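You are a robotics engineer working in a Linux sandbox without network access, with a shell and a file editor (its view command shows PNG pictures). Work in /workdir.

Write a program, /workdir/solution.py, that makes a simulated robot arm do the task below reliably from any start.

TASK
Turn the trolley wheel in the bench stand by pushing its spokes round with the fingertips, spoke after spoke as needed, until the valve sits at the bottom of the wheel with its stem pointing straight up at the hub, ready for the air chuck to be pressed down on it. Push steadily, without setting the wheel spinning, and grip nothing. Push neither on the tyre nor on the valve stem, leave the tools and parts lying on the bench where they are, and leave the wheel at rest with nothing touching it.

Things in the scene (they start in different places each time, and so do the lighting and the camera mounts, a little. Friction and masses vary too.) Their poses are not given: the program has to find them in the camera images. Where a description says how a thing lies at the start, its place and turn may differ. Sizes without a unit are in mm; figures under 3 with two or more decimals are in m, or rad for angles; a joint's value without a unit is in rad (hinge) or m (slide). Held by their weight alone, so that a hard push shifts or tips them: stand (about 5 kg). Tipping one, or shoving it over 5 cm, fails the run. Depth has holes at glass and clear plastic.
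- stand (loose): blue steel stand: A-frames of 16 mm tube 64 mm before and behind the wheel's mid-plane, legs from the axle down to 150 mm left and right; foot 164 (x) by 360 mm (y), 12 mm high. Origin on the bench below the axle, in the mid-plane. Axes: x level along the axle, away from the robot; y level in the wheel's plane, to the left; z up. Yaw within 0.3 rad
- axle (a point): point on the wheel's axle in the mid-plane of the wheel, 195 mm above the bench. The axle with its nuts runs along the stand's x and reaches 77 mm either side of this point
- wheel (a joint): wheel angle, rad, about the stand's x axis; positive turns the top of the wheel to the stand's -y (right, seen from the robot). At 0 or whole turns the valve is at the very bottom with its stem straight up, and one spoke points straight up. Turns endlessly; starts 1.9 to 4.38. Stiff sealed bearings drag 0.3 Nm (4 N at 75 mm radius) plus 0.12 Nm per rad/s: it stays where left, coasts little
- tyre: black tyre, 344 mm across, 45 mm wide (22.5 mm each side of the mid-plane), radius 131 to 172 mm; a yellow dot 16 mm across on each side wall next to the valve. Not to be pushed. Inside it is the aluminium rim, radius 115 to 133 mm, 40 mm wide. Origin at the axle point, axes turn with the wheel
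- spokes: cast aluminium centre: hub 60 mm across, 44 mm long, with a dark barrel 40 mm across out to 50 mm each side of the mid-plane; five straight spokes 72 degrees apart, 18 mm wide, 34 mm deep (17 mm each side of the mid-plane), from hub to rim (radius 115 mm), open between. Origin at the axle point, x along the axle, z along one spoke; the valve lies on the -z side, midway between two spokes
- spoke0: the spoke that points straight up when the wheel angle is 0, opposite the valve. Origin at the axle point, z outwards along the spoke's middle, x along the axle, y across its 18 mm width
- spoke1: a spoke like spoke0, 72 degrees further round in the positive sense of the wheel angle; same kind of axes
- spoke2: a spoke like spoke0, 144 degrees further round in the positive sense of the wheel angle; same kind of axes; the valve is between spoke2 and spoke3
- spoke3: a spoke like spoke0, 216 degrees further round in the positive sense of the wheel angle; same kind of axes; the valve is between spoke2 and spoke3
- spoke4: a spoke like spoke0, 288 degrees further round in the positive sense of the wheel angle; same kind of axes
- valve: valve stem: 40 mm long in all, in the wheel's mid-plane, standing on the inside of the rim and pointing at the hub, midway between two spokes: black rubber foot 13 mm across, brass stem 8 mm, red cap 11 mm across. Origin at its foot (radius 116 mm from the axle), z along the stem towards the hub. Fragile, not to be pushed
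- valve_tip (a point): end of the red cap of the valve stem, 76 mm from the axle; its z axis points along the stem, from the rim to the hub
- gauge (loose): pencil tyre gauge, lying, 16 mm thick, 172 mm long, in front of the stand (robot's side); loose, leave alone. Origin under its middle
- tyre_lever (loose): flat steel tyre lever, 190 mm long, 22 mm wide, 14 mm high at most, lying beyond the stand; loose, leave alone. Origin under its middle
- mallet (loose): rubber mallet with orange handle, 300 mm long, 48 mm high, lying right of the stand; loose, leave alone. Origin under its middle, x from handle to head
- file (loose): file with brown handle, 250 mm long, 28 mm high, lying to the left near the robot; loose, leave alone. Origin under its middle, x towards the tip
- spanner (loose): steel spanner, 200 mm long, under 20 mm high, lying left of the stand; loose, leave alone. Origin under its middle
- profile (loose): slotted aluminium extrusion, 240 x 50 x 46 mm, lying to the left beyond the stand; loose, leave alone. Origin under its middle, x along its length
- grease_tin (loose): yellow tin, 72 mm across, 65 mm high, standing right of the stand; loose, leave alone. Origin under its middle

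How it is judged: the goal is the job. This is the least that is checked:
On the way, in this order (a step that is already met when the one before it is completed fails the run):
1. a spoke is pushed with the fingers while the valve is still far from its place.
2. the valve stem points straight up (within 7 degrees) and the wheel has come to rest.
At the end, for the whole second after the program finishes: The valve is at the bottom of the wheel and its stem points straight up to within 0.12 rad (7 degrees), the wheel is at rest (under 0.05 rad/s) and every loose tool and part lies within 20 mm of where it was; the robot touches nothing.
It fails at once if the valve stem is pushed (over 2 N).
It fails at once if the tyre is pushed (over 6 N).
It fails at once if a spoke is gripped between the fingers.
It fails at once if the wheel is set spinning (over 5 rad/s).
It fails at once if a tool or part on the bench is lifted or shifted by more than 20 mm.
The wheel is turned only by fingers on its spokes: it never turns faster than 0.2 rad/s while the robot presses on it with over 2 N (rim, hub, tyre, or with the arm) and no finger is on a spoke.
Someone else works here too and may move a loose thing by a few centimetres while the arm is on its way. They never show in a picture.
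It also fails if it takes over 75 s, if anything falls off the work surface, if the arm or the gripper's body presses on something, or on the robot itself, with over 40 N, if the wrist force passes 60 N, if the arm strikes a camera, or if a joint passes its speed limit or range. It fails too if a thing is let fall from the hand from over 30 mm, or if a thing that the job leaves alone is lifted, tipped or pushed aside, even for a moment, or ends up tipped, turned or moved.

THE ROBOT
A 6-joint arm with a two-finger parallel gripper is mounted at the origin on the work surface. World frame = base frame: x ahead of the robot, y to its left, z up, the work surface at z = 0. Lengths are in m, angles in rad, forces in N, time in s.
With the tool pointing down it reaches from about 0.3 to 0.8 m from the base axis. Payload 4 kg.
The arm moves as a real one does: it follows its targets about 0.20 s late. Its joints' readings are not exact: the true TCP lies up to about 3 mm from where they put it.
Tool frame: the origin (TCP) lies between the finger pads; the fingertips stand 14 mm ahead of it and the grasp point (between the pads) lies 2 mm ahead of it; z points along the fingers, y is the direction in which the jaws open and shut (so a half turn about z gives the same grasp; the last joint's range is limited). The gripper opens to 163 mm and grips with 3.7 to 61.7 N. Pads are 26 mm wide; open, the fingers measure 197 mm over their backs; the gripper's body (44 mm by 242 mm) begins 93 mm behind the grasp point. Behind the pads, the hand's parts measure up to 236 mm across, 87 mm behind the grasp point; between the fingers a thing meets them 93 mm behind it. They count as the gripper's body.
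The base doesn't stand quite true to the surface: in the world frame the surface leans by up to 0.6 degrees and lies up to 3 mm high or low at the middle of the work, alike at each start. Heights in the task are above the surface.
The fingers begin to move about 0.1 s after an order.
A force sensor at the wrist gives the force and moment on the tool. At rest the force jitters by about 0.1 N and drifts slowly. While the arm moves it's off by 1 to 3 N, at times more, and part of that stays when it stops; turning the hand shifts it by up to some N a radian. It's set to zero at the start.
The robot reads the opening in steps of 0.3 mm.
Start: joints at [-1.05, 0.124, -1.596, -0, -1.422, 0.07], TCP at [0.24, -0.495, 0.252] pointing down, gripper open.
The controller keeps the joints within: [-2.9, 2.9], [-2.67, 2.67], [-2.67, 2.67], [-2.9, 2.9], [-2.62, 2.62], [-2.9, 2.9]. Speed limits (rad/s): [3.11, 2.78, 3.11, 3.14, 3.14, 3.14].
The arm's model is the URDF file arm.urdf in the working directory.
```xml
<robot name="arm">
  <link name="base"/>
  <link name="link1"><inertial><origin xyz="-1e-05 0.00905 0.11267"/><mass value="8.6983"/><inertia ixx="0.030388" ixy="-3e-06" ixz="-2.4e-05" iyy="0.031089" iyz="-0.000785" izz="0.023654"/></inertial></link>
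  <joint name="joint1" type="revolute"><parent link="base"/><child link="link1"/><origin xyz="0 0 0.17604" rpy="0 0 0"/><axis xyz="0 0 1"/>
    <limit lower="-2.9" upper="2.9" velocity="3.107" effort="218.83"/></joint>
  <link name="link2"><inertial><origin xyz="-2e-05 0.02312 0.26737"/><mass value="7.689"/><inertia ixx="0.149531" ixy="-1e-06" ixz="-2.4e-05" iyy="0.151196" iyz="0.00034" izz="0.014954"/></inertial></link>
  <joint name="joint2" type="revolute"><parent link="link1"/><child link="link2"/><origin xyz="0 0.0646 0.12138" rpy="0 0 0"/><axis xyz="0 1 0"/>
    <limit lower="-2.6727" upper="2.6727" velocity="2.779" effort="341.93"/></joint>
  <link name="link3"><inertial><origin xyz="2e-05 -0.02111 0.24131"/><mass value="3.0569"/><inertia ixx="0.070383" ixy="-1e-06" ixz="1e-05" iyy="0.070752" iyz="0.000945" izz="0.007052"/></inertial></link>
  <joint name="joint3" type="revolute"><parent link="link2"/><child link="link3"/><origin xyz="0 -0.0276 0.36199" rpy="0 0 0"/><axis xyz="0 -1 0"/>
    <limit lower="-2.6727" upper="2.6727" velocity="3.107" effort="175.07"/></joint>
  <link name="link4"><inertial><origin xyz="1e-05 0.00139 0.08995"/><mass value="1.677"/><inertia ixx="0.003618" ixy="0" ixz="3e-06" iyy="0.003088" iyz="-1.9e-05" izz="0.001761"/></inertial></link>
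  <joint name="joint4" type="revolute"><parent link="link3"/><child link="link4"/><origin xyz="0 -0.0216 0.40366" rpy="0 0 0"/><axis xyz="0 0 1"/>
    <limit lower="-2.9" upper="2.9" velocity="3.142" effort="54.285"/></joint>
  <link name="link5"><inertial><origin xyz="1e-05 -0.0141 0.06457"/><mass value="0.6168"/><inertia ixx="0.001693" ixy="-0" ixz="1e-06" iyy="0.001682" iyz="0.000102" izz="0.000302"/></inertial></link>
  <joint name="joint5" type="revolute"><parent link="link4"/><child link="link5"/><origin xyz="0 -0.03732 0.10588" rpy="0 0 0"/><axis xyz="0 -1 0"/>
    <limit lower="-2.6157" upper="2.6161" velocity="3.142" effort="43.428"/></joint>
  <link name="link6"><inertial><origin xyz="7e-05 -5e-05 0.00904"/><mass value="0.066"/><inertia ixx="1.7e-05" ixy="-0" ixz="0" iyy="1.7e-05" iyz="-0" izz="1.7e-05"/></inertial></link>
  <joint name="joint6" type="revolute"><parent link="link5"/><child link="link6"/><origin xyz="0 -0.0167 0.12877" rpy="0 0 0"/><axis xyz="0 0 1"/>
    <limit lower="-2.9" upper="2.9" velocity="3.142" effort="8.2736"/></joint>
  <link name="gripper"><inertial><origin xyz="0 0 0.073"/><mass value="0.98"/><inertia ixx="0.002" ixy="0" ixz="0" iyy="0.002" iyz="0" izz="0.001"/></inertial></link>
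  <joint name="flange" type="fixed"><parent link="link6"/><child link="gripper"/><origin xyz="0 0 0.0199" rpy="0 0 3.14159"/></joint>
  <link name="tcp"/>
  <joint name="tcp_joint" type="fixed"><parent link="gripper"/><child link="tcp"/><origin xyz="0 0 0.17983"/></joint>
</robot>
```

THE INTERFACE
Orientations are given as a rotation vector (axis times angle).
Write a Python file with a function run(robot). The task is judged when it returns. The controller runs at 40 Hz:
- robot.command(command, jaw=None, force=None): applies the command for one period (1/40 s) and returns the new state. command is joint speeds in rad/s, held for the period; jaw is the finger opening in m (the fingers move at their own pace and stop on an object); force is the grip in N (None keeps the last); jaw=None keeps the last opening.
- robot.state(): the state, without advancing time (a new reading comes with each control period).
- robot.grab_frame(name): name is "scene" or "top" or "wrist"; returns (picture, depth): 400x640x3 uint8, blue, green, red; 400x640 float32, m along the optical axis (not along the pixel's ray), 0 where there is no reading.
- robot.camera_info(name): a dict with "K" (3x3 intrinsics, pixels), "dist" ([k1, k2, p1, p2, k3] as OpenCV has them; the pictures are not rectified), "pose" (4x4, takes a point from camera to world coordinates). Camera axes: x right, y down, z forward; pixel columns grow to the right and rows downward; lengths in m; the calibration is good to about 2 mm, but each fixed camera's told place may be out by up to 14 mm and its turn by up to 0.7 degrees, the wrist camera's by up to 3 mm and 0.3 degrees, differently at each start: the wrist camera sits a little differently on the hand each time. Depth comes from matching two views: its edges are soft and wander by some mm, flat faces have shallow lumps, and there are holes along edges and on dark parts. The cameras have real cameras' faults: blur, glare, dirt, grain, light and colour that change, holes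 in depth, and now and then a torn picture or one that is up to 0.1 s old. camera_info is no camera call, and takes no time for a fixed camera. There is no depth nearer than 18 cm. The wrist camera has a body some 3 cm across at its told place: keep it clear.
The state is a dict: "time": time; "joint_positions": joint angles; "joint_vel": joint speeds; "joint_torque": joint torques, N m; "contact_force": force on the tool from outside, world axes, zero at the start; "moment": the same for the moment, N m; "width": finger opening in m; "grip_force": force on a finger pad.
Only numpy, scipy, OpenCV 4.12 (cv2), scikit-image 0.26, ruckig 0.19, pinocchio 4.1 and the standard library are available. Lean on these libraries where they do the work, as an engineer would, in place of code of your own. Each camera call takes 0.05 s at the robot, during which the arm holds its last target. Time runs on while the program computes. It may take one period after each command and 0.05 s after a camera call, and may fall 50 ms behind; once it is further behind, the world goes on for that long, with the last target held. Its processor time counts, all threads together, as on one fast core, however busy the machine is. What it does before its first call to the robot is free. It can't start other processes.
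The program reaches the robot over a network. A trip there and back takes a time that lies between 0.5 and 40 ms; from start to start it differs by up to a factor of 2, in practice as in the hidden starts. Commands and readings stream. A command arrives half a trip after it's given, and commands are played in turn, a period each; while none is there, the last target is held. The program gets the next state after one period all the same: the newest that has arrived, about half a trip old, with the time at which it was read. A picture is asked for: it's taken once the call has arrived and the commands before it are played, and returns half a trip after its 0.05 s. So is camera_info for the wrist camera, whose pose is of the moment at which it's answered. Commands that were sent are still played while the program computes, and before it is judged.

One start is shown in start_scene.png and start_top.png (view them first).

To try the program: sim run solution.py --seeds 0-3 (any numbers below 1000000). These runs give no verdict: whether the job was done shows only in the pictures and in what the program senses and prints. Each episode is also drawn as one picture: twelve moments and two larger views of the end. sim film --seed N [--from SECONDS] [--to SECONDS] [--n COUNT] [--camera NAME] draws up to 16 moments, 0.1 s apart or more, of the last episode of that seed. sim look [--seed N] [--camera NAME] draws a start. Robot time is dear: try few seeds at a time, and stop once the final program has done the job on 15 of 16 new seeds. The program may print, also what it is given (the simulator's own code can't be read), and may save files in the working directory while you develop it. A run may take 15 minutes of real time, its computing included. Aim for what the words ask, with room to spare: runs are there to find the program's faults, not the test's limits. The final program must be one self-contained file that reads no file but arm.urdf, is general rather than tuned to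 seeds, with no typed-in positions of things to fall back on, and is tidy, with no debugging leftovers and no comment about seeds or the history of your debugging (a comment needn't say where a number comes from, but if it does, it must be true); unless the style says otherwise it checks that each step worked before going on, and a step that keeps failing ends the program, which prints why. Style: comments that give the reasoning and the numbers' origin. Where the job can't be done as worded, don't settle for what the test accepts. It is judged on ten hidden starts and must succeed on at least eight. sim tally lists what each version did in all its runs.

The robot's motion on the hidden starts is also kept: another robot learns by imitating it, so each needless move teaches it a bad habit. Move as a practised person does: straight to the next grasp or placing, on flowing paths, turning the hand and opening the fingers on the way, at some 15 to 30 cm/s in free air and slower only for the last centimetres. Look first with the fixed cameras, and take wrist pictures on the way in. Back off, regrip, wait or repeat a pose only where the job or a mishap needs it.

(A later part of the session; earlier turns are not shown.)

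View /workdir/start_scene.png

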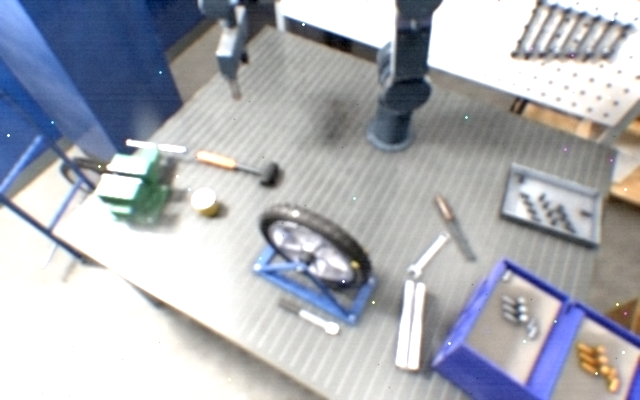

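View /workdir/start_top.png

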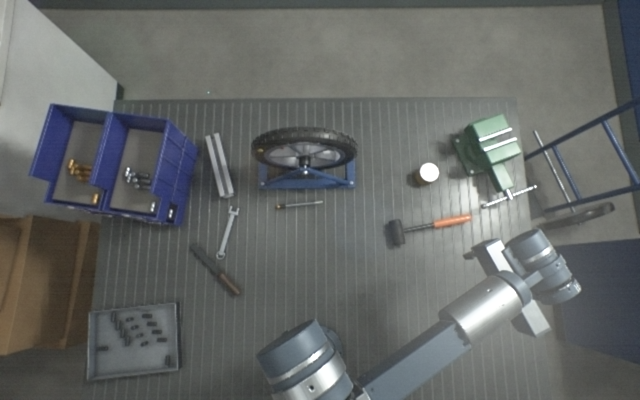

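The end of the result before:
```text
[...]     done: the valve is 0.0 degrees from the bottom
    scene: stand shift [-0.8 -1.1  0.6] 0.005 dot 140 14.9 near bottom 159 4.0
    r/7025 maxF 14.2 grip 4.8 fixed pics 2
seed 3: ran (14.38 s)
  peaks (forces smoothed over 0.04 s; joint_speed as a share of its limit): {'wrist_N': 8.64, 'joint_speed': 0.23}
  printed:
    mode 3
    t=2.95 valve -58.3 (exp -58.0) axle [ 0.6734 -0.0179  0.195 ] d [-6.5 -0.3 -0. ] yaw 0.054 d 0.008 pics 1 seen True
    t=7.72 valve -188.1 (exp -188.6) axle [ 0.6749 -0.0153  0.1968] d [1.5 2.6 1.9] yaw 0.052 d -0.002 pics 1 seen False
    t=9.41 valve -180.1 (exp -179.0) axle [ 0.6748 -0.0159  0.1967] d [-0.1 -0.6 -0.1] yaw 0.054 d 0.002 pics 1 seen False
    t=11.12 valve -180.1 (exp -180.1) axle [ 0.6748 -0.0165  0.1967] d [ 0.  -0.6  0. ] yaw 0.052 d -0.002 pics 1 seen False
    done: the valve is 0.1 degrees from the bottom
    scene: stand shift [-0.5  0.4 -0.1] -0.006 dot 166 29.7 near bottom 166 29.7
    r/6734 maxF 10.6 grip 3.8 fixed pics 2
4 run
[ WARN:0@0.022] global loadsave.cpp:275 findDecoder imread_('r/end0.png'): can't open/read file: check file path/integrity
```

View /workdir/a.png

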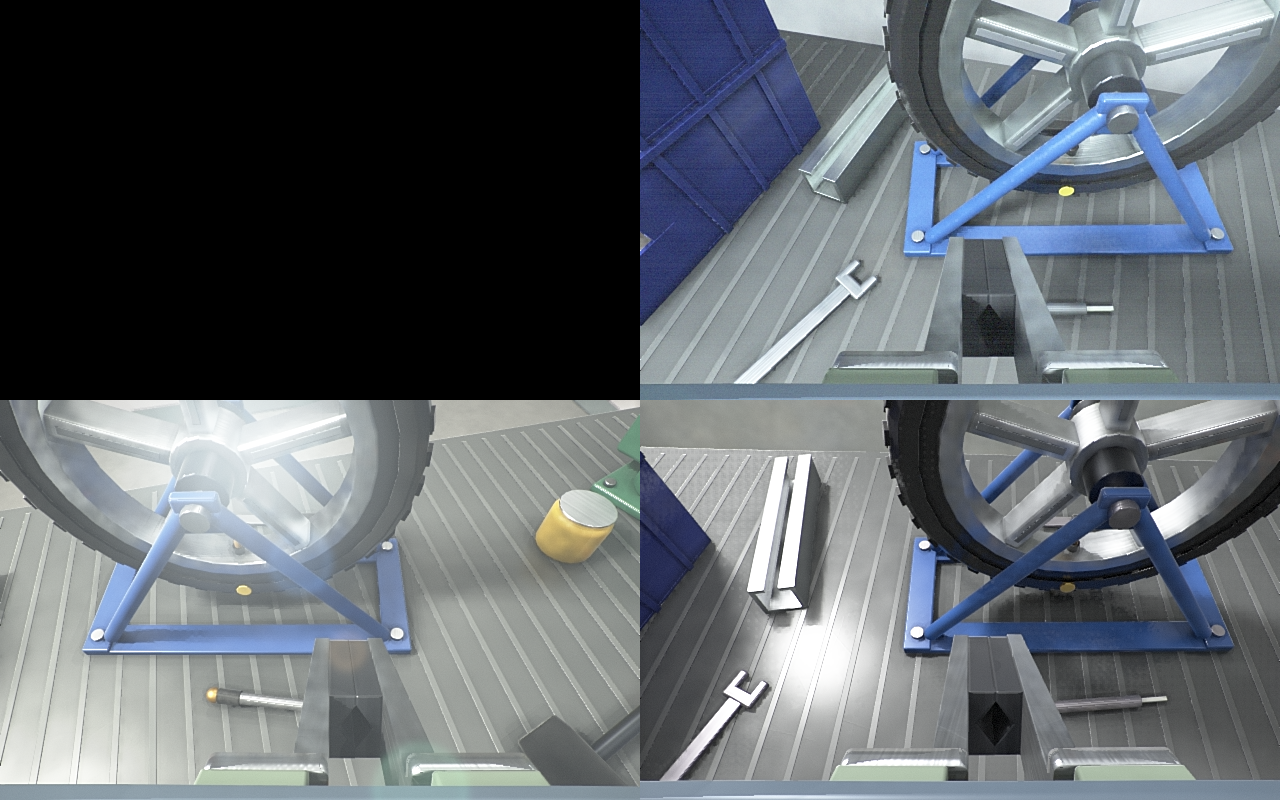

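```bash
cd /workdir; cat > mg.py <<'E'
import pickle,glob,numpy as np,solution as S
np.set_printoptions(precision=0,suppress=True,linewidth=160)
from scipy import ndimage
for n in sorted(glob.glob('r/*.pkl')):
    o=pickle.load(open(n,'rb')); fr=[f for f in o['frames'] if f[0]=='wrist']; out=n
    for f,(i,ax,yaw,v) in zip(fr,o['looks']):
        class F:
            camera_info=lambda s,n:f[2]
            grab_frame=lambda s,n:f[1]
        view=S.View(F(),'wrist'); w=S.Wheel(ax,yaw,v)
        p=view.points[view.points[:,2]>.07]; p=S.thin(p[np.linalg.norm(p-ax,axis=1)<.25],6000); x,r,_=w.cylindrical(p)
        a=p[(x<.025)&(r>.04)&(r<.105)];b=p[(x<.035)&(r<.172)]
        gaps=v+S.PITCH*np.array([0,1,2,-2,-1]); dot=view.yellowness(w)[np.degrees(gaps).round().astype(int)%360]; cap=np.zeros(5)
        for k,c in enumerate(w.to_world(S.CAP_RADIUS*S.radial(gaps))):
            q=view.points[np.linalg.norm(view.points-c,axis=1)<.009]
            if len(q)>=8: B,G,R=view.colours(q[None])[0].T; cap[k]=np.percentile(R-np.maximum(B,G),75)
        out+=f" | {len(p)} {len(a)} {np.mean(abs(w.distance(a))<.003):.2f} {np.mean(abs(w.distance(b))<.003):.2f} d{dot[0]:.0f} c{cap[0]:.0f} o{(np.maximum(dot,0)+np.maximum(cap,0))[1:].max():.0f}"
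    print(out)
E
python mg.py; cat solution.py
```

```text
r/4867.pkl | 7519 949 0.92 0.96 d71 c126 o1 | 4350 1425 0.96 0.91 d44 c0 o0 | 4144 1476 0.96 0.94 d1 c0 o2 | 9382 2672 0.97 0.93 d0 c0 o0
r/4869.pkl | 7387 933 0.93 0.95 d70 c126 o1 | 4060 1330 0.96 0.92 d37 c0 o2 | 4211 1535 0.96 0.95 d4 c0 o1 | 9524 2805 0.97 0.94 d2 c0 o0
r/5824.pkl | 8123 1583 0.94 0.93 d0 c74 o2 | 4350 1046 0.98 0.93 d3 c0 o2 | 10167 2531 0.99 0.93 d0 c0 o1
r/6225.pkl | 6036 725 0.92 0.94 d72 c71 o0 | 4389 1402 0.90 0.90 d46 c32 o1 | 4359 1151 0.99 0.93 d0 c0 o0 | 10118 2516 0.98 0.92 d0 c0 o2
r/6230.pkl | 8812 1057 0.92 0.95 d65 c67 o0 | 4206 1339 0.90 0.90 d46 c23 o1 | 4609 1543 0.99 0.93 d1 c0 o1 | 3662 433 0.98 0.93 d0 c0 o0 | 10163 2597 0.98 0.93 d0 c0 o0
r/6483.pkl | 7326 1846 0.93 0.93 d0 c120 o0 | 4788 1434 0.98 0.94 d3 c0 o1 | 4029 732 0.98 0.93 d1 c0 o0 | 10319 2635 0.98 0.92 d-20 c0 o2
r/6485.pkl | 7329 1849 0.93 0.93 d0 c98 o1 | 5015 1684 0.99 0.94 d1 c0 o1 | 3683 405 0.98 0.91 d-2 c0 o0 | 10287 2620 0.99 0.93 d-27 c0 o0
r/6498.pkl | 8456 1396 0.94 0.93 d105 c150 o1 | 3749 1208 0.90 0.89 d55 c78 o0 | 4194 1118 0.99 0.94 d0 c0 o1 | 9761 2603 0.98 0.93 d0 c0 o0
r/6503.pkl | 8681 1380 0.94 0.93 d77 c146 o1 | 4229 1436 0.92 0.90 d66 c78 o0 | 4124 859 0.98 0.93 d-0 c0 o0 | 10153 2544 0.99 0.93 d-26 c0 o0
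r/6522.pkl | 6312 1951 0.95 0.95 d0 c38 o1 | 4146 834 0.97 0.92 d0 c0 o0 | 10270 2544 0.99 0.93 d-36 c0 o1
r/6525.pkl | 7634 1956 0.93 0.92 d0 c86 o1 | 4078 816 0.98 0.93 d-0 c0 o0 | 10082 2416 0.98 0.93 d-32 c0 o0
r/6652.pkl | 8354 996 0.94 0.95 d66 c53 o22 | 4915 1628 0.96 0.92 d32 c0 o1 | 4636 1427 0.96 0.95 d-9 c0 o0 | 10434 2809 0.96 0.94 d0 c0 o0
r/6696.pkl | 7423 1981 0.93 0.94 d0 c146 o2 | 3343 812 0.98 0.94 d-1 c0 o1 | 9754 2376 0.98 0.93 d0 c0 o0
r/6734.pkl | 7615 1631 0.94 0.92 d0 c73 o0 | 2998 466 0.92 0.95 d0 c0 o0 | 5094 2343 0.98 0.95 d-1 c0 o1 | 9707 2067 0.96 0.93 d1 c0 o0
r/7025.pkl | 6146 849 0.95 0.94 d70 c45 o0 | 6304 860 0.94 0.94 d68 c42 o0 | 4786 1492 0.91 0.90 d58 c39 o1 | 10599 1965 0.97 0.94 d19 c0 o2 | 4591 1170 0.97 0.93 d0 c0 o0 | 10354 2577 0.98 0.93 d0 c0 o1
r/7067.pkl | 6490 817 0.95 0.95 d80 c140 o0 | 3648 1337 0.90 0.90 d66 c126 o0 | 3775 1094 0.99 0.95 d0 c0 o0 | 9681 2449 0.98 0.93 d-4 c0 o0
r/7095.pkl | 8469 1100 0.94 0.93 d76 c120 o2 | 5045 1581 0.96 0.92 d62 c0 o0 | 4358 1201 0.95 0.95 d-6 c0 o0 | 10478 2805 0.96 0.93 d0 c0 o0
"""Turn the trolley wheel by its spokes until the valve is at the bottom.

The fixed cameras find the wheel and the yellow dot beside the valve. The hand
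comes in with its fingers shut, and the wrist camera refines the pose on the way.
The fingertips then enter a gap that holds no valve and push the spoke ahead of
them over the top of the wheel, in one stroke if the arm can reach, else in two.
The wheel is measured again after every stroke.

The hand points forward and down, because the elbow cannot fold far enough for a
level hand when the stand is near. It keeps that one attitude at the wheel, jaws
parallel to the wheel's plane, so that its wide body stays clear of the tyre.

Units: m, rad, N, s. Angles on the wheel count from the top, positive to the right
as seen from the robot, so the goal is a valve angle of pi.
"""
from collections import deque
from dataclasses import dataclass, replace

import cv2
import numpy as np
import pinocchio as pin
from scipy import ndimage
from scipy.optimize import brentq, least_squares
from scipy.spatial.transform import Rotation

# Wheel and hand, from the task's description.
AXLE_HEIGHT = 0.195
PITCH = 2 * np.pi / 5                    # angle between two spokes
SPOKE_HALF_WIDTH, SPOKE_HALF_DEPTH = 0.009, 0.017
HUB_RADIUS, HUB_HALF_LENGTH = 0.030, 0.022
BARREL_RADIUS, BARREL_HALF_LENGTH = 0.020, 0.050
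RIM_RADIUS, RIM_OUTER, RIM_HALF_WIDTH = 0.115, 0.133, 0.020
TYRE_INNER, TYRE_OUTER, TYRE_HALF_WIDTH = 0.131, 0.172, 0.0225
TYRE_MIDDLE = (TYRE_INNER + TYRE_OUTER) / 2   # the yellow dot sits about here
CAP_RADIUS = 0.081                       # on the red cap, whose end is at 76 mm
TIP_AHEAD = 0.014                        # fingertips ahead of the TCP
PAD_HALF_WIDTH = 0.013
PERIOD = 1 / 40
ARM_LAG = 0.2
# Measured in wrist pictures.
TYRE_ROUNDING = 0.014                    # corner radius of the tyre's section
FINGER_THICKNESS = 0.016                 # pad face to back, at the tip

# Where the fingers go.
TIP_DEPTH = -0.002      # tip centre from the mid-plane: the whole tip is between the spokes
RIM_MARGIN = 0.009      # above the told errors of arm (3 mm) and wrist camera (5 mm) together

# Stand-offs, measured back along the fingers.
LOOK_BACK = 0.13        # the wheel is in depth range, and a stand moved by 4 cm is not hit
HOP_BACK = 0.07         # the tips pass over the spokes with about 2 cm to spare
CLEAR_BACK = 0.04       # the tips are just out of the spokes

# Speeds of the fingertips (m/s): in free air, near the wheel, into a gap, up to a spoke.
TRAVEL_SPEED, NEAR_SPEED, ENTRY_SPEED, TOUCH_SPEED = 0.28, 0.16, 0.08, 0.04
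HAND_RATE = 0.8         # rad/s, the hand's turning
WHEEL_RATE = 0.9        # rad/s, far below the 5 that counts as spinning

# The force sensor is off by up to 3 N in motion. A push takes up to 8 N (0.41 Nm at
# WHEEL_RATE, 50 mm out), plus friction, and briefly more as the wheel gets going.
FREE_FORCE, PUSH_FORCE = 8.0, 18.0

ELBOW_LIMIT = 2.66                       # the controller's is 2.67
TOLERANCE = np.radians(3)                # under half of the 7 degrees allowed
RUN_ON = np.radians(1)                   # measured: the arm creeps on while a picture is taken
MAX_STROKES = 7                          # two do the job; the rest are for mishaps


class Failure(Exception):
    """A step that cannot be made to work; ends the program."""


class Blocked(Exception):
    """The hand met more force than its move should."""


def wrap(angle, period=2 * np.pi):
    return (angle + period / 2) % period - period / 2


def radial(angle):
    """Unit vectors from the axle at the given angles, in the stand's axes."""
    return np.stack([np.zeros_like(angle), -np.sin(angle), np.cos(angle)], axis=-1)


# ---------------------------------------------------------------- the wheel

@dataclass(frozen=True)
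class Wheel:
    axle: np.ndarray
    yaw: float
    valve: float = 0.0

    @property
    def axes(self):
        c, s = np.cos(self.yaw), np.sin(self.yaw)
        return np.array([[c, -s, 0], [s, c, 0], [0, 0, 1]])

    @property
    def turn_left(self):
        """The shortest signed turn that brings the valve to the bottom."""
        return wrap(np.pi - self.valve)

    def to_world(self, local):
        return local @ self.axes.T + self.axle

    def to_local(self, points):
        return (points - self.axle) @ self.axes

    def cylindrical(self, points):
        """Distance from the mid-plane, radius and angle of world points."""
        x, y, z = self.to_local(points).T
        return np.abs(x), np.hypot(y, z), np.arctan2(-y, z)

    def distance(self, points, spokes=True):
        """Signed distance of world points from the wheel's surface."""
        x, r, angle = self.cylindrical(points)
        tyre = box_distance(np.abs(r - TYRE_MIDDLE) - (TYRE_OUTER - TYRE_MIDDLE) + TYRE_ROUNDING,
                            x - TYRE_HALF_WIDTH + TYRE_ROUNDING) - TYRE_ROUNDING
        parts = [tyre,
                 box_distance(np.maximum(RIM_RADIUS - r, r - RIM_OUTER), x - RIM_HALF_WIDTH),
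                 box_distance(r - HUB_RADIUS, x - HUB_HALF_LENGTH),
                 box_distance(r - BARREL_RADIUS, x - BARREL_HALF_LENGTH)]
        if spokes:
            across = np.abs(r * np.sin(wrap(angle - self.valve - PITCH / 2, PITCH)))
            spoke = box_distance(across - SPOKE_HALF_WIDTH, x - SPOKE_HALF_DEPTH)
            parts.append(np.maximum(spoke, r - RIM_OUTER))
        return np.min(parts, axis=0)


def box_distance(a, b):
    """Signed distance from a rectangle, given the distances past its two pairs of sides."""
    return np.hypot(np.maximum(a, 0), np.maximum(b, 0)) + np.minimum(np.maximum(a, b), 0)


def thin(points, count):
    """About `count` of the points, evenly picked: the arm waits while fits run."""
    return points[::max(1, len(points) // count)]


def fit_wheel(points, guess, reach, spokes):
    """Fit the wheel to the points within `reach` of the guess, discounting strays."""
    near = thin(points[np.abs(guess.distance(points, spokes)) < reach], 900)
    if len(near) < 100:
        return guess

    def build(p):
        return Wheel(p[:3], p[3], p[4] if spokes else guess.valve)

    count = 5 if spokes else 4
    start = np.r_[guess.axle, guess.yaw, guess.valve][:count]
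    # x_scale: an angle of 10 mrad moves the surface by about 1 mm.
    fit = least_squares(lambda p: build(p).distance(near, spokes), start, loss="cauchy",
                        f_scale=reach / 5, x_scale=[1, 1, 1, 10, 10][:count],
                        ftol=1e-3, max_nfev=20)
    return build(fit.x)


# ---------------------------------------------------------------- seeing

class View:
    """One picture, with its depth as world points (every second pixel each way)."""

    def __init__(self, robot, camera):
        self.info = robot.camera_info(camera)
        self.picture, depth = robot.grab_frame(camera)
        # The wrist camera sees the fingertips out to 0.19 m: leave them out.
        rows, columns = (2 * i for i in np.nonzero(depth[::2, ::2] > 0.195))
        pixels = np.stack([columns, rows], axis=-1).astype(float)[:, None]
        self.points = np.empty((0, 3))
        if len(pixels):
            rays = cv2.undistortPoints(pixels, self.info["K"], self.info["dist"])[:, 0]
            local = np.c_[rays, np.ones(len(rays))] * depth[rows, columns, None]
            self.points = local @ self.info["pose"][:3, :3].T + self.info["pose"][:3, 3]

    def colours(self, points):
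        """Blue, green, red at a 2-D grid of world points; black outside the picture."""
        pose = self.info["pose"]
        local = (points.reshape(-1, 3) - pose[:3, 3]) @ pose[:3, :3]
        pixels = cv2.projectPoints(local, np.zeros(3), np.zeros(3),
                                   self.info["K"], self.info["dist"])[0]
        pixels = pixels.reshape(*points.shape[:2], 2).astype(np.float32)
        return cv2.remap(self.picture, pixels, None, cv2.INTER_LINEAR).astype(float)

    def yellowness(self, wheel):
        """How much yellower than its surroundings the tyre's wall is, per degree from 0."""
        side = np.sign((self.info["pose"][:3, 3] - wheel.axle) @ wheel.axes[:, 0])
        radii = TYRE_MIDDLE + np.linspace(-0.01, 0.01, 7)
        wall = radii[:, None, None] * radial(np.radians(np.arange(360.0)))
        wall[..., 0] = side * TYRE_HALF_WIDTH
        blue, green, red = np.moveaxis(self.colours(wheel.to_world(wall)), -1, 0)
        yellow = ndimage.gaussian_filter(np.minimum(green, red) - blue, 1.5,
                                         mode=("nearest", "wrap")).max(axis=0)
        # The dot spans 6 degrees; a median over 31 takes out the colour of the light.
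        return yellow - ndimage.median_filter(yellow, 31, mode="wrap")


def find_wheel(view):
    """The wheel in a fixed camera's view, or None. Its valve angle is left open."""
    points = view.points
    points = points[(points[:, 2] > AXLE_HEIGHT - 0.05) & (points[:, 2] < 0.42)]
    # Seeds: blobs at the height of the tyre's crown, within the arm's reach.
    reach = np.hypot(points[:, 0], points[:, 1])
    crown = points[(np.abs(points[:, 2] - 0.345) < 0.04) & (reach > 0.3) & (reach < 0.9)]
    if not len(crown):
        return None
    cells = tuple(((crown[:, :2] - crown[:, :2].min(axis=0)) // 0.02).astype(int).T)
    grid = np.zeros([axis.max() + 1 for axis in cells])
    np.add.at(grid, cells, 1)
    labels = ndimage.label(grid >= 2, np.ones((3, 3)))[0][cells]
    best, best_support = None, 250       # the wheel gave over 400 in test pictures
    for label in np.flatnonzero(np.bincount(labels)[1:] > 50) + 1:
        blob = crown[labels == label]
        normal = np.linalg.eigh(np.cov(blob[:, :2].T))[1][:, 0]
        yaw = wrap(np.arctan2(normal[1], normal[0]), np.pi)
        if abs(yaw) > 0.5:               # the stand's yaw is within 0.3
            continue
        wheel = Wheel(np.r_[blob[:, :2].mean(axis=0), AXLE_HEIGHT], yaw)
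        near = points[np.linalg.norm(points - wheel.axle, axis=1) < 0.23]
        for distance in (0.04, 0.015):
            wheel = fit_wheel(near, wheel, distance, spokes=False)
        support = np.sum(np.abs(wheel.distance(near, spokes=False)) < 0.005)
        # The camera's told pose may be out by 14 mm and 0.7 degrees: 30 mm here.
        if support > best_support and abs(wheel.axle[2] - AXLE_HEIGHT) < 0.035:
            best, best_support = wheel, support
    return best


def survey(robot):
    """The wheel's pose and valve angle from the fixed cameras, good to a cm or two."""
    # The wheel starts at 1.9 to 4.38 rad: the valve is within 71 degrees of the top.
    degrees = np.arange(-80, 81)
    found, yellow = [], np.zeros(len(degrees))
    for _ in range(4):
        for camera in ("top", "scene"):
            view = View(robot, camera)
            wheel = find_wheel(view)
            if wheel is not None:
                found.append(wheel)
                yellow += view.yellowness(wheel)[degrees]
        peak = degrees[yellow.argmax()]
        if len(found) >= 2 and yellow.max() > 1.5 * yellow[np.abs(degrees - peak) > 12].max():
            break
    if not found:
        raise Failure("the fixed cameras do not show the wheel")
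    # A doubtful dot will do: the wrist camera must see the valve before any push.
    x, y, _ = np.median([wheel.axle for wheel in found], axis=0)
    return Wheel(np.array([x, y, AXLE_HEIGHT]), np.median([wheel.yaw for wheel in found]),
                 np.radians(peak))


def search_stand(points, expected):
    """The best of a grid of shifts and turns on the bench, in case the stand was moved."""
    steps = np.linspace(-0.072, 0.072, 13)
    shifts = np.array([(x, y, 0) for x in steps for y in steps])
    shifted = (thin(points, 120) - shifts[:, None]).reshape(-1, 3)
    turned = [replace(expected, yaw=expected.yaw + turn) for turn in (-0.12, 0, 0.12)]
    misses = np.minimum([np.abs(wheel.distance(shifted)) for wheel in turned], 0.012)
    misses = misses.reshape(len(turned), len(shifts), -1).sum(axis=2)
    turn, shift = np.unravel_index(misses.argmin(), misses.shape)
    wheel = replace(turned[turn], axle=expected.axle + shifts[shift])
    return fit_wheel(points, wheel, 0.02, spokes=True)


def measure_wheel(view, expected, search):
    """The wheel in a wrist view, or None. Of five like angles, the one nearest the expected."""
    points = view.points[view.points[:, 2] > 0.07]     # above the bench and its tools
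    points = thin(points[np.linalg.norm(points - expected.axle, axis=1) < 0.25], 6000)
    if len(points) < 500:
        return None
    wheel = search_stand(points, expected) if search else expected

    def between_hub_and_rim():
< truncated lines 290-435 >
...           return False
    return True


def choose_plan(arm, wheel):
    """The fingers' tilt and the strokes: the fewest strokes, then the flattest hand.

    Flatter than 42 degrees the hand lines up with the forearm (a singularity), and
    steeper than 54 the wrist camera comes within 2 cm of the tyre.
    """
    opening, closing = strokes_for(np.sign(wheel.turn_left))
    # A spoke steeper than 75 degrees from the top meets one finger, not both, and
    # the fingers stay well above the stand's legs.
    start = closing.sense * closing.spoke_angles(wheel)[0]
    single = [(tilt, [closing]) for tilt in (42, 46)] if start > np.radians(-75) else []
    strokes = [closing] if start > np.radians(-55) else [opening, closing]
    options = single + [(tilt, strokes) for tilt in (42, 46, 50, 54)]
    # Prefer a plan that still holds if the stand proves 2 cm nearer.
    for elbow_limit in (ELBOW_LIMIT - 0.07, ELBOW_LIMIT - 0.02):
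        for tilt, strokes in options:
            fingers = Fingers(np.radians(tilt))
            if in_reach(arm, wheel, fingers, strokes, elbow_limit):
                return fingers, strokes
    raise Failure("the wheel's spokes are out of the arm's reach")


# ---------------------------------------------------------------- moving

@dataclass(frozen=True)
class Leg:
    """A straight piece of path: where it ends, how fast, and the force that stops it."""
    pose: pin.SE3
    speed: float
    force_limit: float = FREE_FORCE
    turned: float = 0.0                  # how far the move has turned the wheel by its end


class StictionCompensator:
    """Offsets the joint targets by most of the distance that friction holds the arm back.

    Left alone, the arm sticks where a joint reverses and strays by up to 10 mm, which
    is more than the rim's margin. The part of its lag that is normal is modelled (four
    periods' delay and two low-pass stages, fitted to recorded moves) and not fought.
    """
    DELAY, STAGE = 4, 0.32
    GAIN, SMOOTHING = 0.7, 0.4           # a gain under 1 keeps a stuck joint from hunting

    def __init__(self, q):
        self.sent = deque([q] * self.DELAY)
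        self.halfway = self.predicted = q
        self.offset = np.zeros(len(q))

    def update(self, sent, measured):
        self.sent.append(sent)
        self.halfway = self.halfway + self.STAGE * (self.sent.popleft() - self.halfway)
        self.predicted = self.predicted + self.STAGE * (self.halfway - self.predicted)
        # Clipped, so that a blocked arm is not driven ever harder.
        wanted = np.clip(self.GAIN * (self.predicted - measured), -0.015, 0.015)
        self.offset = self.offset + self.SMOOTHING * (wanted - self.offset)


class Arm:
    # Seeds the inverse kinematics: elbow up, wrist bent down, as at the start.
    FACING_WHEEL = np.array([0.0, -0.2, -2.2, 0.0, -0.6, 0.0])

    def __init__(self, robot):
        self.model = pin.buildModelFromUrdf("arm.urdf")
        self.data = self.model.createData()
        self.tcp = self.model.getFrameId("tcp")
        self.robot = robot
        self.state = robot.state()
        self.target = np.array(self.state["joint_positions"])    # where the joints should be
        self.sent = self.target                                  # the controller's own target
        self.stiction = StictionCompensator(self.target)
        self.forces = deque([np.zeros(3)] * 10, maxlen=10)
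        self.force_zero = np.zeros(3)
        self.leg = None                                          # the leg the hand is on

    def pose(self, q):
        pin.framesForwardKinematics(self.model, self.data, q)
        return self.data.oMf[self.tcp].copy()

    def jacobian(self, q):
        return pin.computeFrameJacobian(self.model, self.data, q, self.tcp, pin.LOCAL_WORLD_ALIGNED)

    def solve(self, goal, q):
        """Joint angles near q that give the TCP pose `goal`, or None (damped Newton)."""
        for _ in range(50):
            pose = self.pose(q)
            error = np.r_[goal.translation - pose.translation,
                          pin.log3(goal.rotation @ pose.rotation.T)]
            if np.abs(error).max() < 1e-5:
                return q
            jacobian = self.jacobian(q)
            step = jacobian.T @ np.linalg.solve(jacobian @ jacobian.T + 1e-5 * np.eye(6), error)
            q = q + step / max(1.0, np.abs(step).max() / 0.3)
        return None

    def measured_pose(self):
        return self.pose(np.array(self.state["joint_positions"]))

    def zero_force(self):
        self.force_zero = np.mean(self.forces, axis=0)

    def _send(self, q):
        self.target = q
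        speed = (q + self.stiction.offset - self.sent) / PERIOD
        speed = speed / max(1.0, np.max(np.abs(speed) / (0.8 * self.model.velocityLimit)))
        # The fingers shut on the way and stay shut: they only ever push.
        self.state = self.robot.command(speed, jaw=0.0, force=20.0)
        self.sent = self.sent + speed * PERIOD
        self.stiction.update(self.sent, self.state["joint_positions"])
        self.forces.append(np.array(self.state["contact_force"]))

    def _watch(self, limit):
        """Stop and raise Blocked if the force, averaged over three readings, is too high."""
        force = np.linalg.norm(np.mean(list(self.forces)[-3:], axis=0) - self.force_zero)
        if force > limit:
            # The target runs ahead of the arm: take it back, or the arm presses on.
            here = np.array(self.state["joint_positions"])
            for remaining in (3, 2, 1):
                self._send(self.target + (here - self.target) / remaining)
            raise Blocked(f"the hand met {force:.0f} N")

    def _sample(self, legs, blend):
        """The TCP's target, the hand's leg and the force limit for every period of a path."""
        start = self.pose(self.target)
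        knots = np.array([np.r_[pose.translation, pin.log3(pose.rotation @ start.rotation.T)]
                          for pose in [start] + [leg.pose for leg in legs]])
        steps = np.diff(knots, axis=0)
        durations = np.maximum(np.linalg.norm(steps[:, :3], axis=1) / [leg.speed for leg in legs],
                               np.linalg.norm(steps[:, 3:], axis=1) / HAND_RATE)
        ends = np.cumsum(np.r_[0, durations + 1e-6])
        times = np.arange(-blend / 2, ends[-1] + blend / 2 + PERIOD, PERIOD)
        path = np.column_stack([np.interp(times, ends, column) for column in knots.T])
        # A Hann window rounds the corners and ramps the speed, keeping the end points.
        window = np.hanning(2 * int(blend / 2 / PERIOD) + 1)
        path = ndimage.convolve1d(path, window / window.sum(), axis=0, mode="nearest")
        poses = [pin.SE3(pin.exp3(row[3:]) @ start.rotation, row[:3]) for row in path]
        # The arm is a lag behind its target; near a change of leg the higher limit holds.
        leg_at = np.searchsorted(ends[1:-1], times - ARM_LAG)
        limits = np.array([leg.force_limit for leg in legs])[leg_at]
        return zip(poses, [legs[i] for i in leg_at], ndimage.maximum_filter1d(limits, len(window)))

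    def move(self, legs, blend=0.35):
        """Run through the legs in one flowing move; the arm trails a little when it returns."""
        for pose, leg, limit in self._sample(legs, blend):
            self.leg = leg
            q = self.solve(pose, self.target)
            if q is None or abs(q[2]) > ELBOW_LIMIT:
                raise Failure("the path leaves the arm's reach")
            self._send(q)
            self._watch(limit)
        self.leg = legs[-1]

    def settle(self):
        """Let the arm catch up. At 10 mm/s even a picture 0.1 s old is good to 1 mm."""
        jacobian = self.jacobian(self.target)[:3]
        for _ in range(int(0.8 / PERIOD)):
            speed = np.linalg.norm(jacobian @ self.state["joint_vel"])
            miss = np.linalg.norm(jacobian @ (self.target - self.state["joint_positions"]))
            if speed < 0.01 and miss < 0.002:
                break
            self._send(self.target)
            self._watch(PUSH_FORCE)
        # An offset left standing during the picture would push the wheel further.
        self.stiction.offset[:] = 0
        self._send(self.target)

    def back_out(self, distance):
        """A leg straight back along the fingers; they may still lean on a spoke at first."""
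        pose = self.pose(self.target) * pin.SE3(np.eye(3), np.array([0, 0, -distance]))
        return Leg(pose, NEAR_SPEED, np.inf)


# ---------------------------------------------------------------- the job

class Job:
    def __init__(self, robot):
        self.robot = robot
        self.arm = Arm(robot)
        self.wheel = self.fingers = None
        self.strokes = []                # those still to make
        self.inside = None               # the fingers' angle while they are in a gap

    def run(self):
        self.approach()
        for _ in range(MAX_STROKES):
            try:
                stroke = self.strokes.pop(0)
                self.push(stroke)
                if self.strokes:
                    continue
                self.trim(stroke.sense)
            except Blocked as reason:
                print(f"{reason}: backing out to look again")
            self.withdraw()
            self.wheel = inspect(self.robot, self.wheel)
            miss = abs(self.wheel.turn_left)
            # Some grace, so that a near miss does not start a whole new stroke.
            if miss < 1.5 * TOLERANCE:
                print(f"done: the valve is {np.degrees(miss):.1f} degrees from the bottom")
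                return
            self.fingers, self.strokes = choose_plan(self.arm, self.wheel)
        raise Failure(f"the valve is not at the bottom after {MAX_STROKES} strokes")

    def approach(self):
        """Swing in towards the first gap and measure the wheel on the way."""
        rough = self.wheel = survey(self.robot)
        self.fingers, self.strokes = choose_plan(self.arm, rough)
        entry = self.entry_angle(self.strokes[0])
        # The picture is taken while the hand still glides along its fingers: should it be
        # late, the error only makes them go a little deeper, not nearer the rim. Fast
        # travel and turning disturb the force sensor more, hence the higher force limit.
        self.arm.move([self.leg(entry, LOOK_BACK + 0.04, TRAVEL_SPEED, PUSH_FORCE),
                       self.leg(entry, LOOK_BACK, ENTRY_SPEED * 1.5, PUSH_FORCE)], blend=0.6)
        self.arm.zero_force()            # nothing touches the hand, and it has done turning
        self.wheel = inspect(self.robot, rough, first=True)
        if (abs(wrap(self.wheel.valve - rough.valve)) > np.radians(10) or not
                in_reach(self.arm, self.wheel, self.fingers, self.strokes, ELBOW_LIMIT - 0.02)):
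            self.fingers, self.strokes = choose_plan(self.arm, self.wheel)

    def entry_angle(self, stroke):
        return self.fingers.mid_gap(stroke.spoke_angles(self.wheel)[0], stroke.sense)

    def leg(self, angle, back, speed, force_limit=FREE_FORCE):
        return Leg(self.fingers.pose(self.wheel, angle, back), speed, force_limit)

    def pushing_legs(self, start, end, sense, slack=0.0):
        """Legs that meet a spoke gently at `start` and turn it steadily to `end`."""
        spokes, step = np.linspace(start, end, int(abs(end - start) / np.radians(5)) + 2,
                                   retstep=True)
        angles = [self.fingers.touching(spoke, sense, slack) for spoke in spokes]
        legs = [self.leg(angles[0], 0, TOUCH_SPEED, PUSH_FORCE)]
        for i, angle in enumerate(angles[1:], start=1):
            pose = self.fingers.pose(self.wheel, angle)
            length = np.linalg.norm(pose.translation - legs[-1].pose.translation)
            # Half speed over the first and last step: no knock, and no running on.
            rate = WHEEL_RATE / 2 if i in (1, len(angles) - 1) else WHEEL_RATE
            legs.append(Leg(pose, length * rate / abs(step), PUSH_FORCE, turned=i * step))
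        return legs, angles[-1]

    def way_in(self, entry):
        """Legs into the gap at `entry`, over the spoke if the fingers are in another gap."""
        legs = []
        if self.inside is not None:
            hop = entry - self.inside
            legs = [self.leg(self.inside, CLEAR_BACK, NEAR_SPEED, PUSH_FORCE),
                    self.leg(self.inside + 0.1 * hop, HOP_BACK, NEAR_SPEED),
                    self.leg(self.inside + 0.5 * hop, HOP_BACK, NEAR_SPEED)]
        # Lined up by HOP_BACK, so that the lagging arm enters along the fingers.
        return legs + [self.leg(entry, HOP_BACK, NEAR_SPEED),
                       self.leg(entry, CLEAR_BACK, NEAR_SPEED),
                       self.leg(entry, 0, ENTRY_SPEED)]

    def push(self, stroke):
        """Enter the gap, push the spoke round, and measure where the wheel got to."""
        way_in = self.way_in(self.entry_angle(stroke))
        pushing, self.inside = self.pushing_legs(*stroke.spoke_angles(self.wheel), stroke.sense)
        self.turn(way_in + pushing)

    def trim(self, sense):
        """If need be, nudge the wheel the last degrees, either way, from the same gap."""
        for _ in range(3):
            turn = self.wheel.turn_left - sense * RUN_ON
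            if abs(turn) < TOLERANCE:
                return
            sense = np.sign(turn)
            spoke = self.inside + sense * (
                sense * (self.wheel.valve + PITCH / 2 - self.inside) % PITCH)
            # If the fingers are on this spoke already, what shows as a gap is the error of
            # the contact model: allow for it.
            tip = self.arm.measured_pose().act(np.array([0, 0, TIP_AHEAD]))
            slack = self.fingers.clearance(self.wheel.to_local(tip) * [0, 1, 1], spoke, sense)
            legs, self.inside = self.pushing_legs(spoke, spoke + turn, sense,
                                                  slack if abs(slack) < 0.008 else 0.0)
            self.turn(legs)

    def turn(self, legs):
        """Make a move that turns the wheel, and check that the wheel went along."""
        try:
            self.arm.move(legs)
            self.arm.settle()
        finally:
            # Also when blocked half way: the five gaps look alike, so keep count.
            self.wheel = replace(self.wheel, valve=self.wheel.valve + self.arm.leg.turned)
        expected, self.wheel = self.wheel, inspect(self.robot, self.wheel)
        if abs(wrap(self.wheel.valve - expected.valve)) > np.radians(15):
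            raise Blocked("the wheel did not follow the fingers")

    def withdraw(self):
        """Straight back out, which takes the fingers up and off the spoke."""
        if self.inside is not None:
            self.inside = None
            self.arm.move([self.arm.back_out(HOP_BACK)])
            self.arm.settle()


def run(robot):
    job = Job(robot)
    try:
        job.run()
    except (Failure, Blocked) as reason:
        print(f"stopped: {reason}")
        job.withdraw()
```

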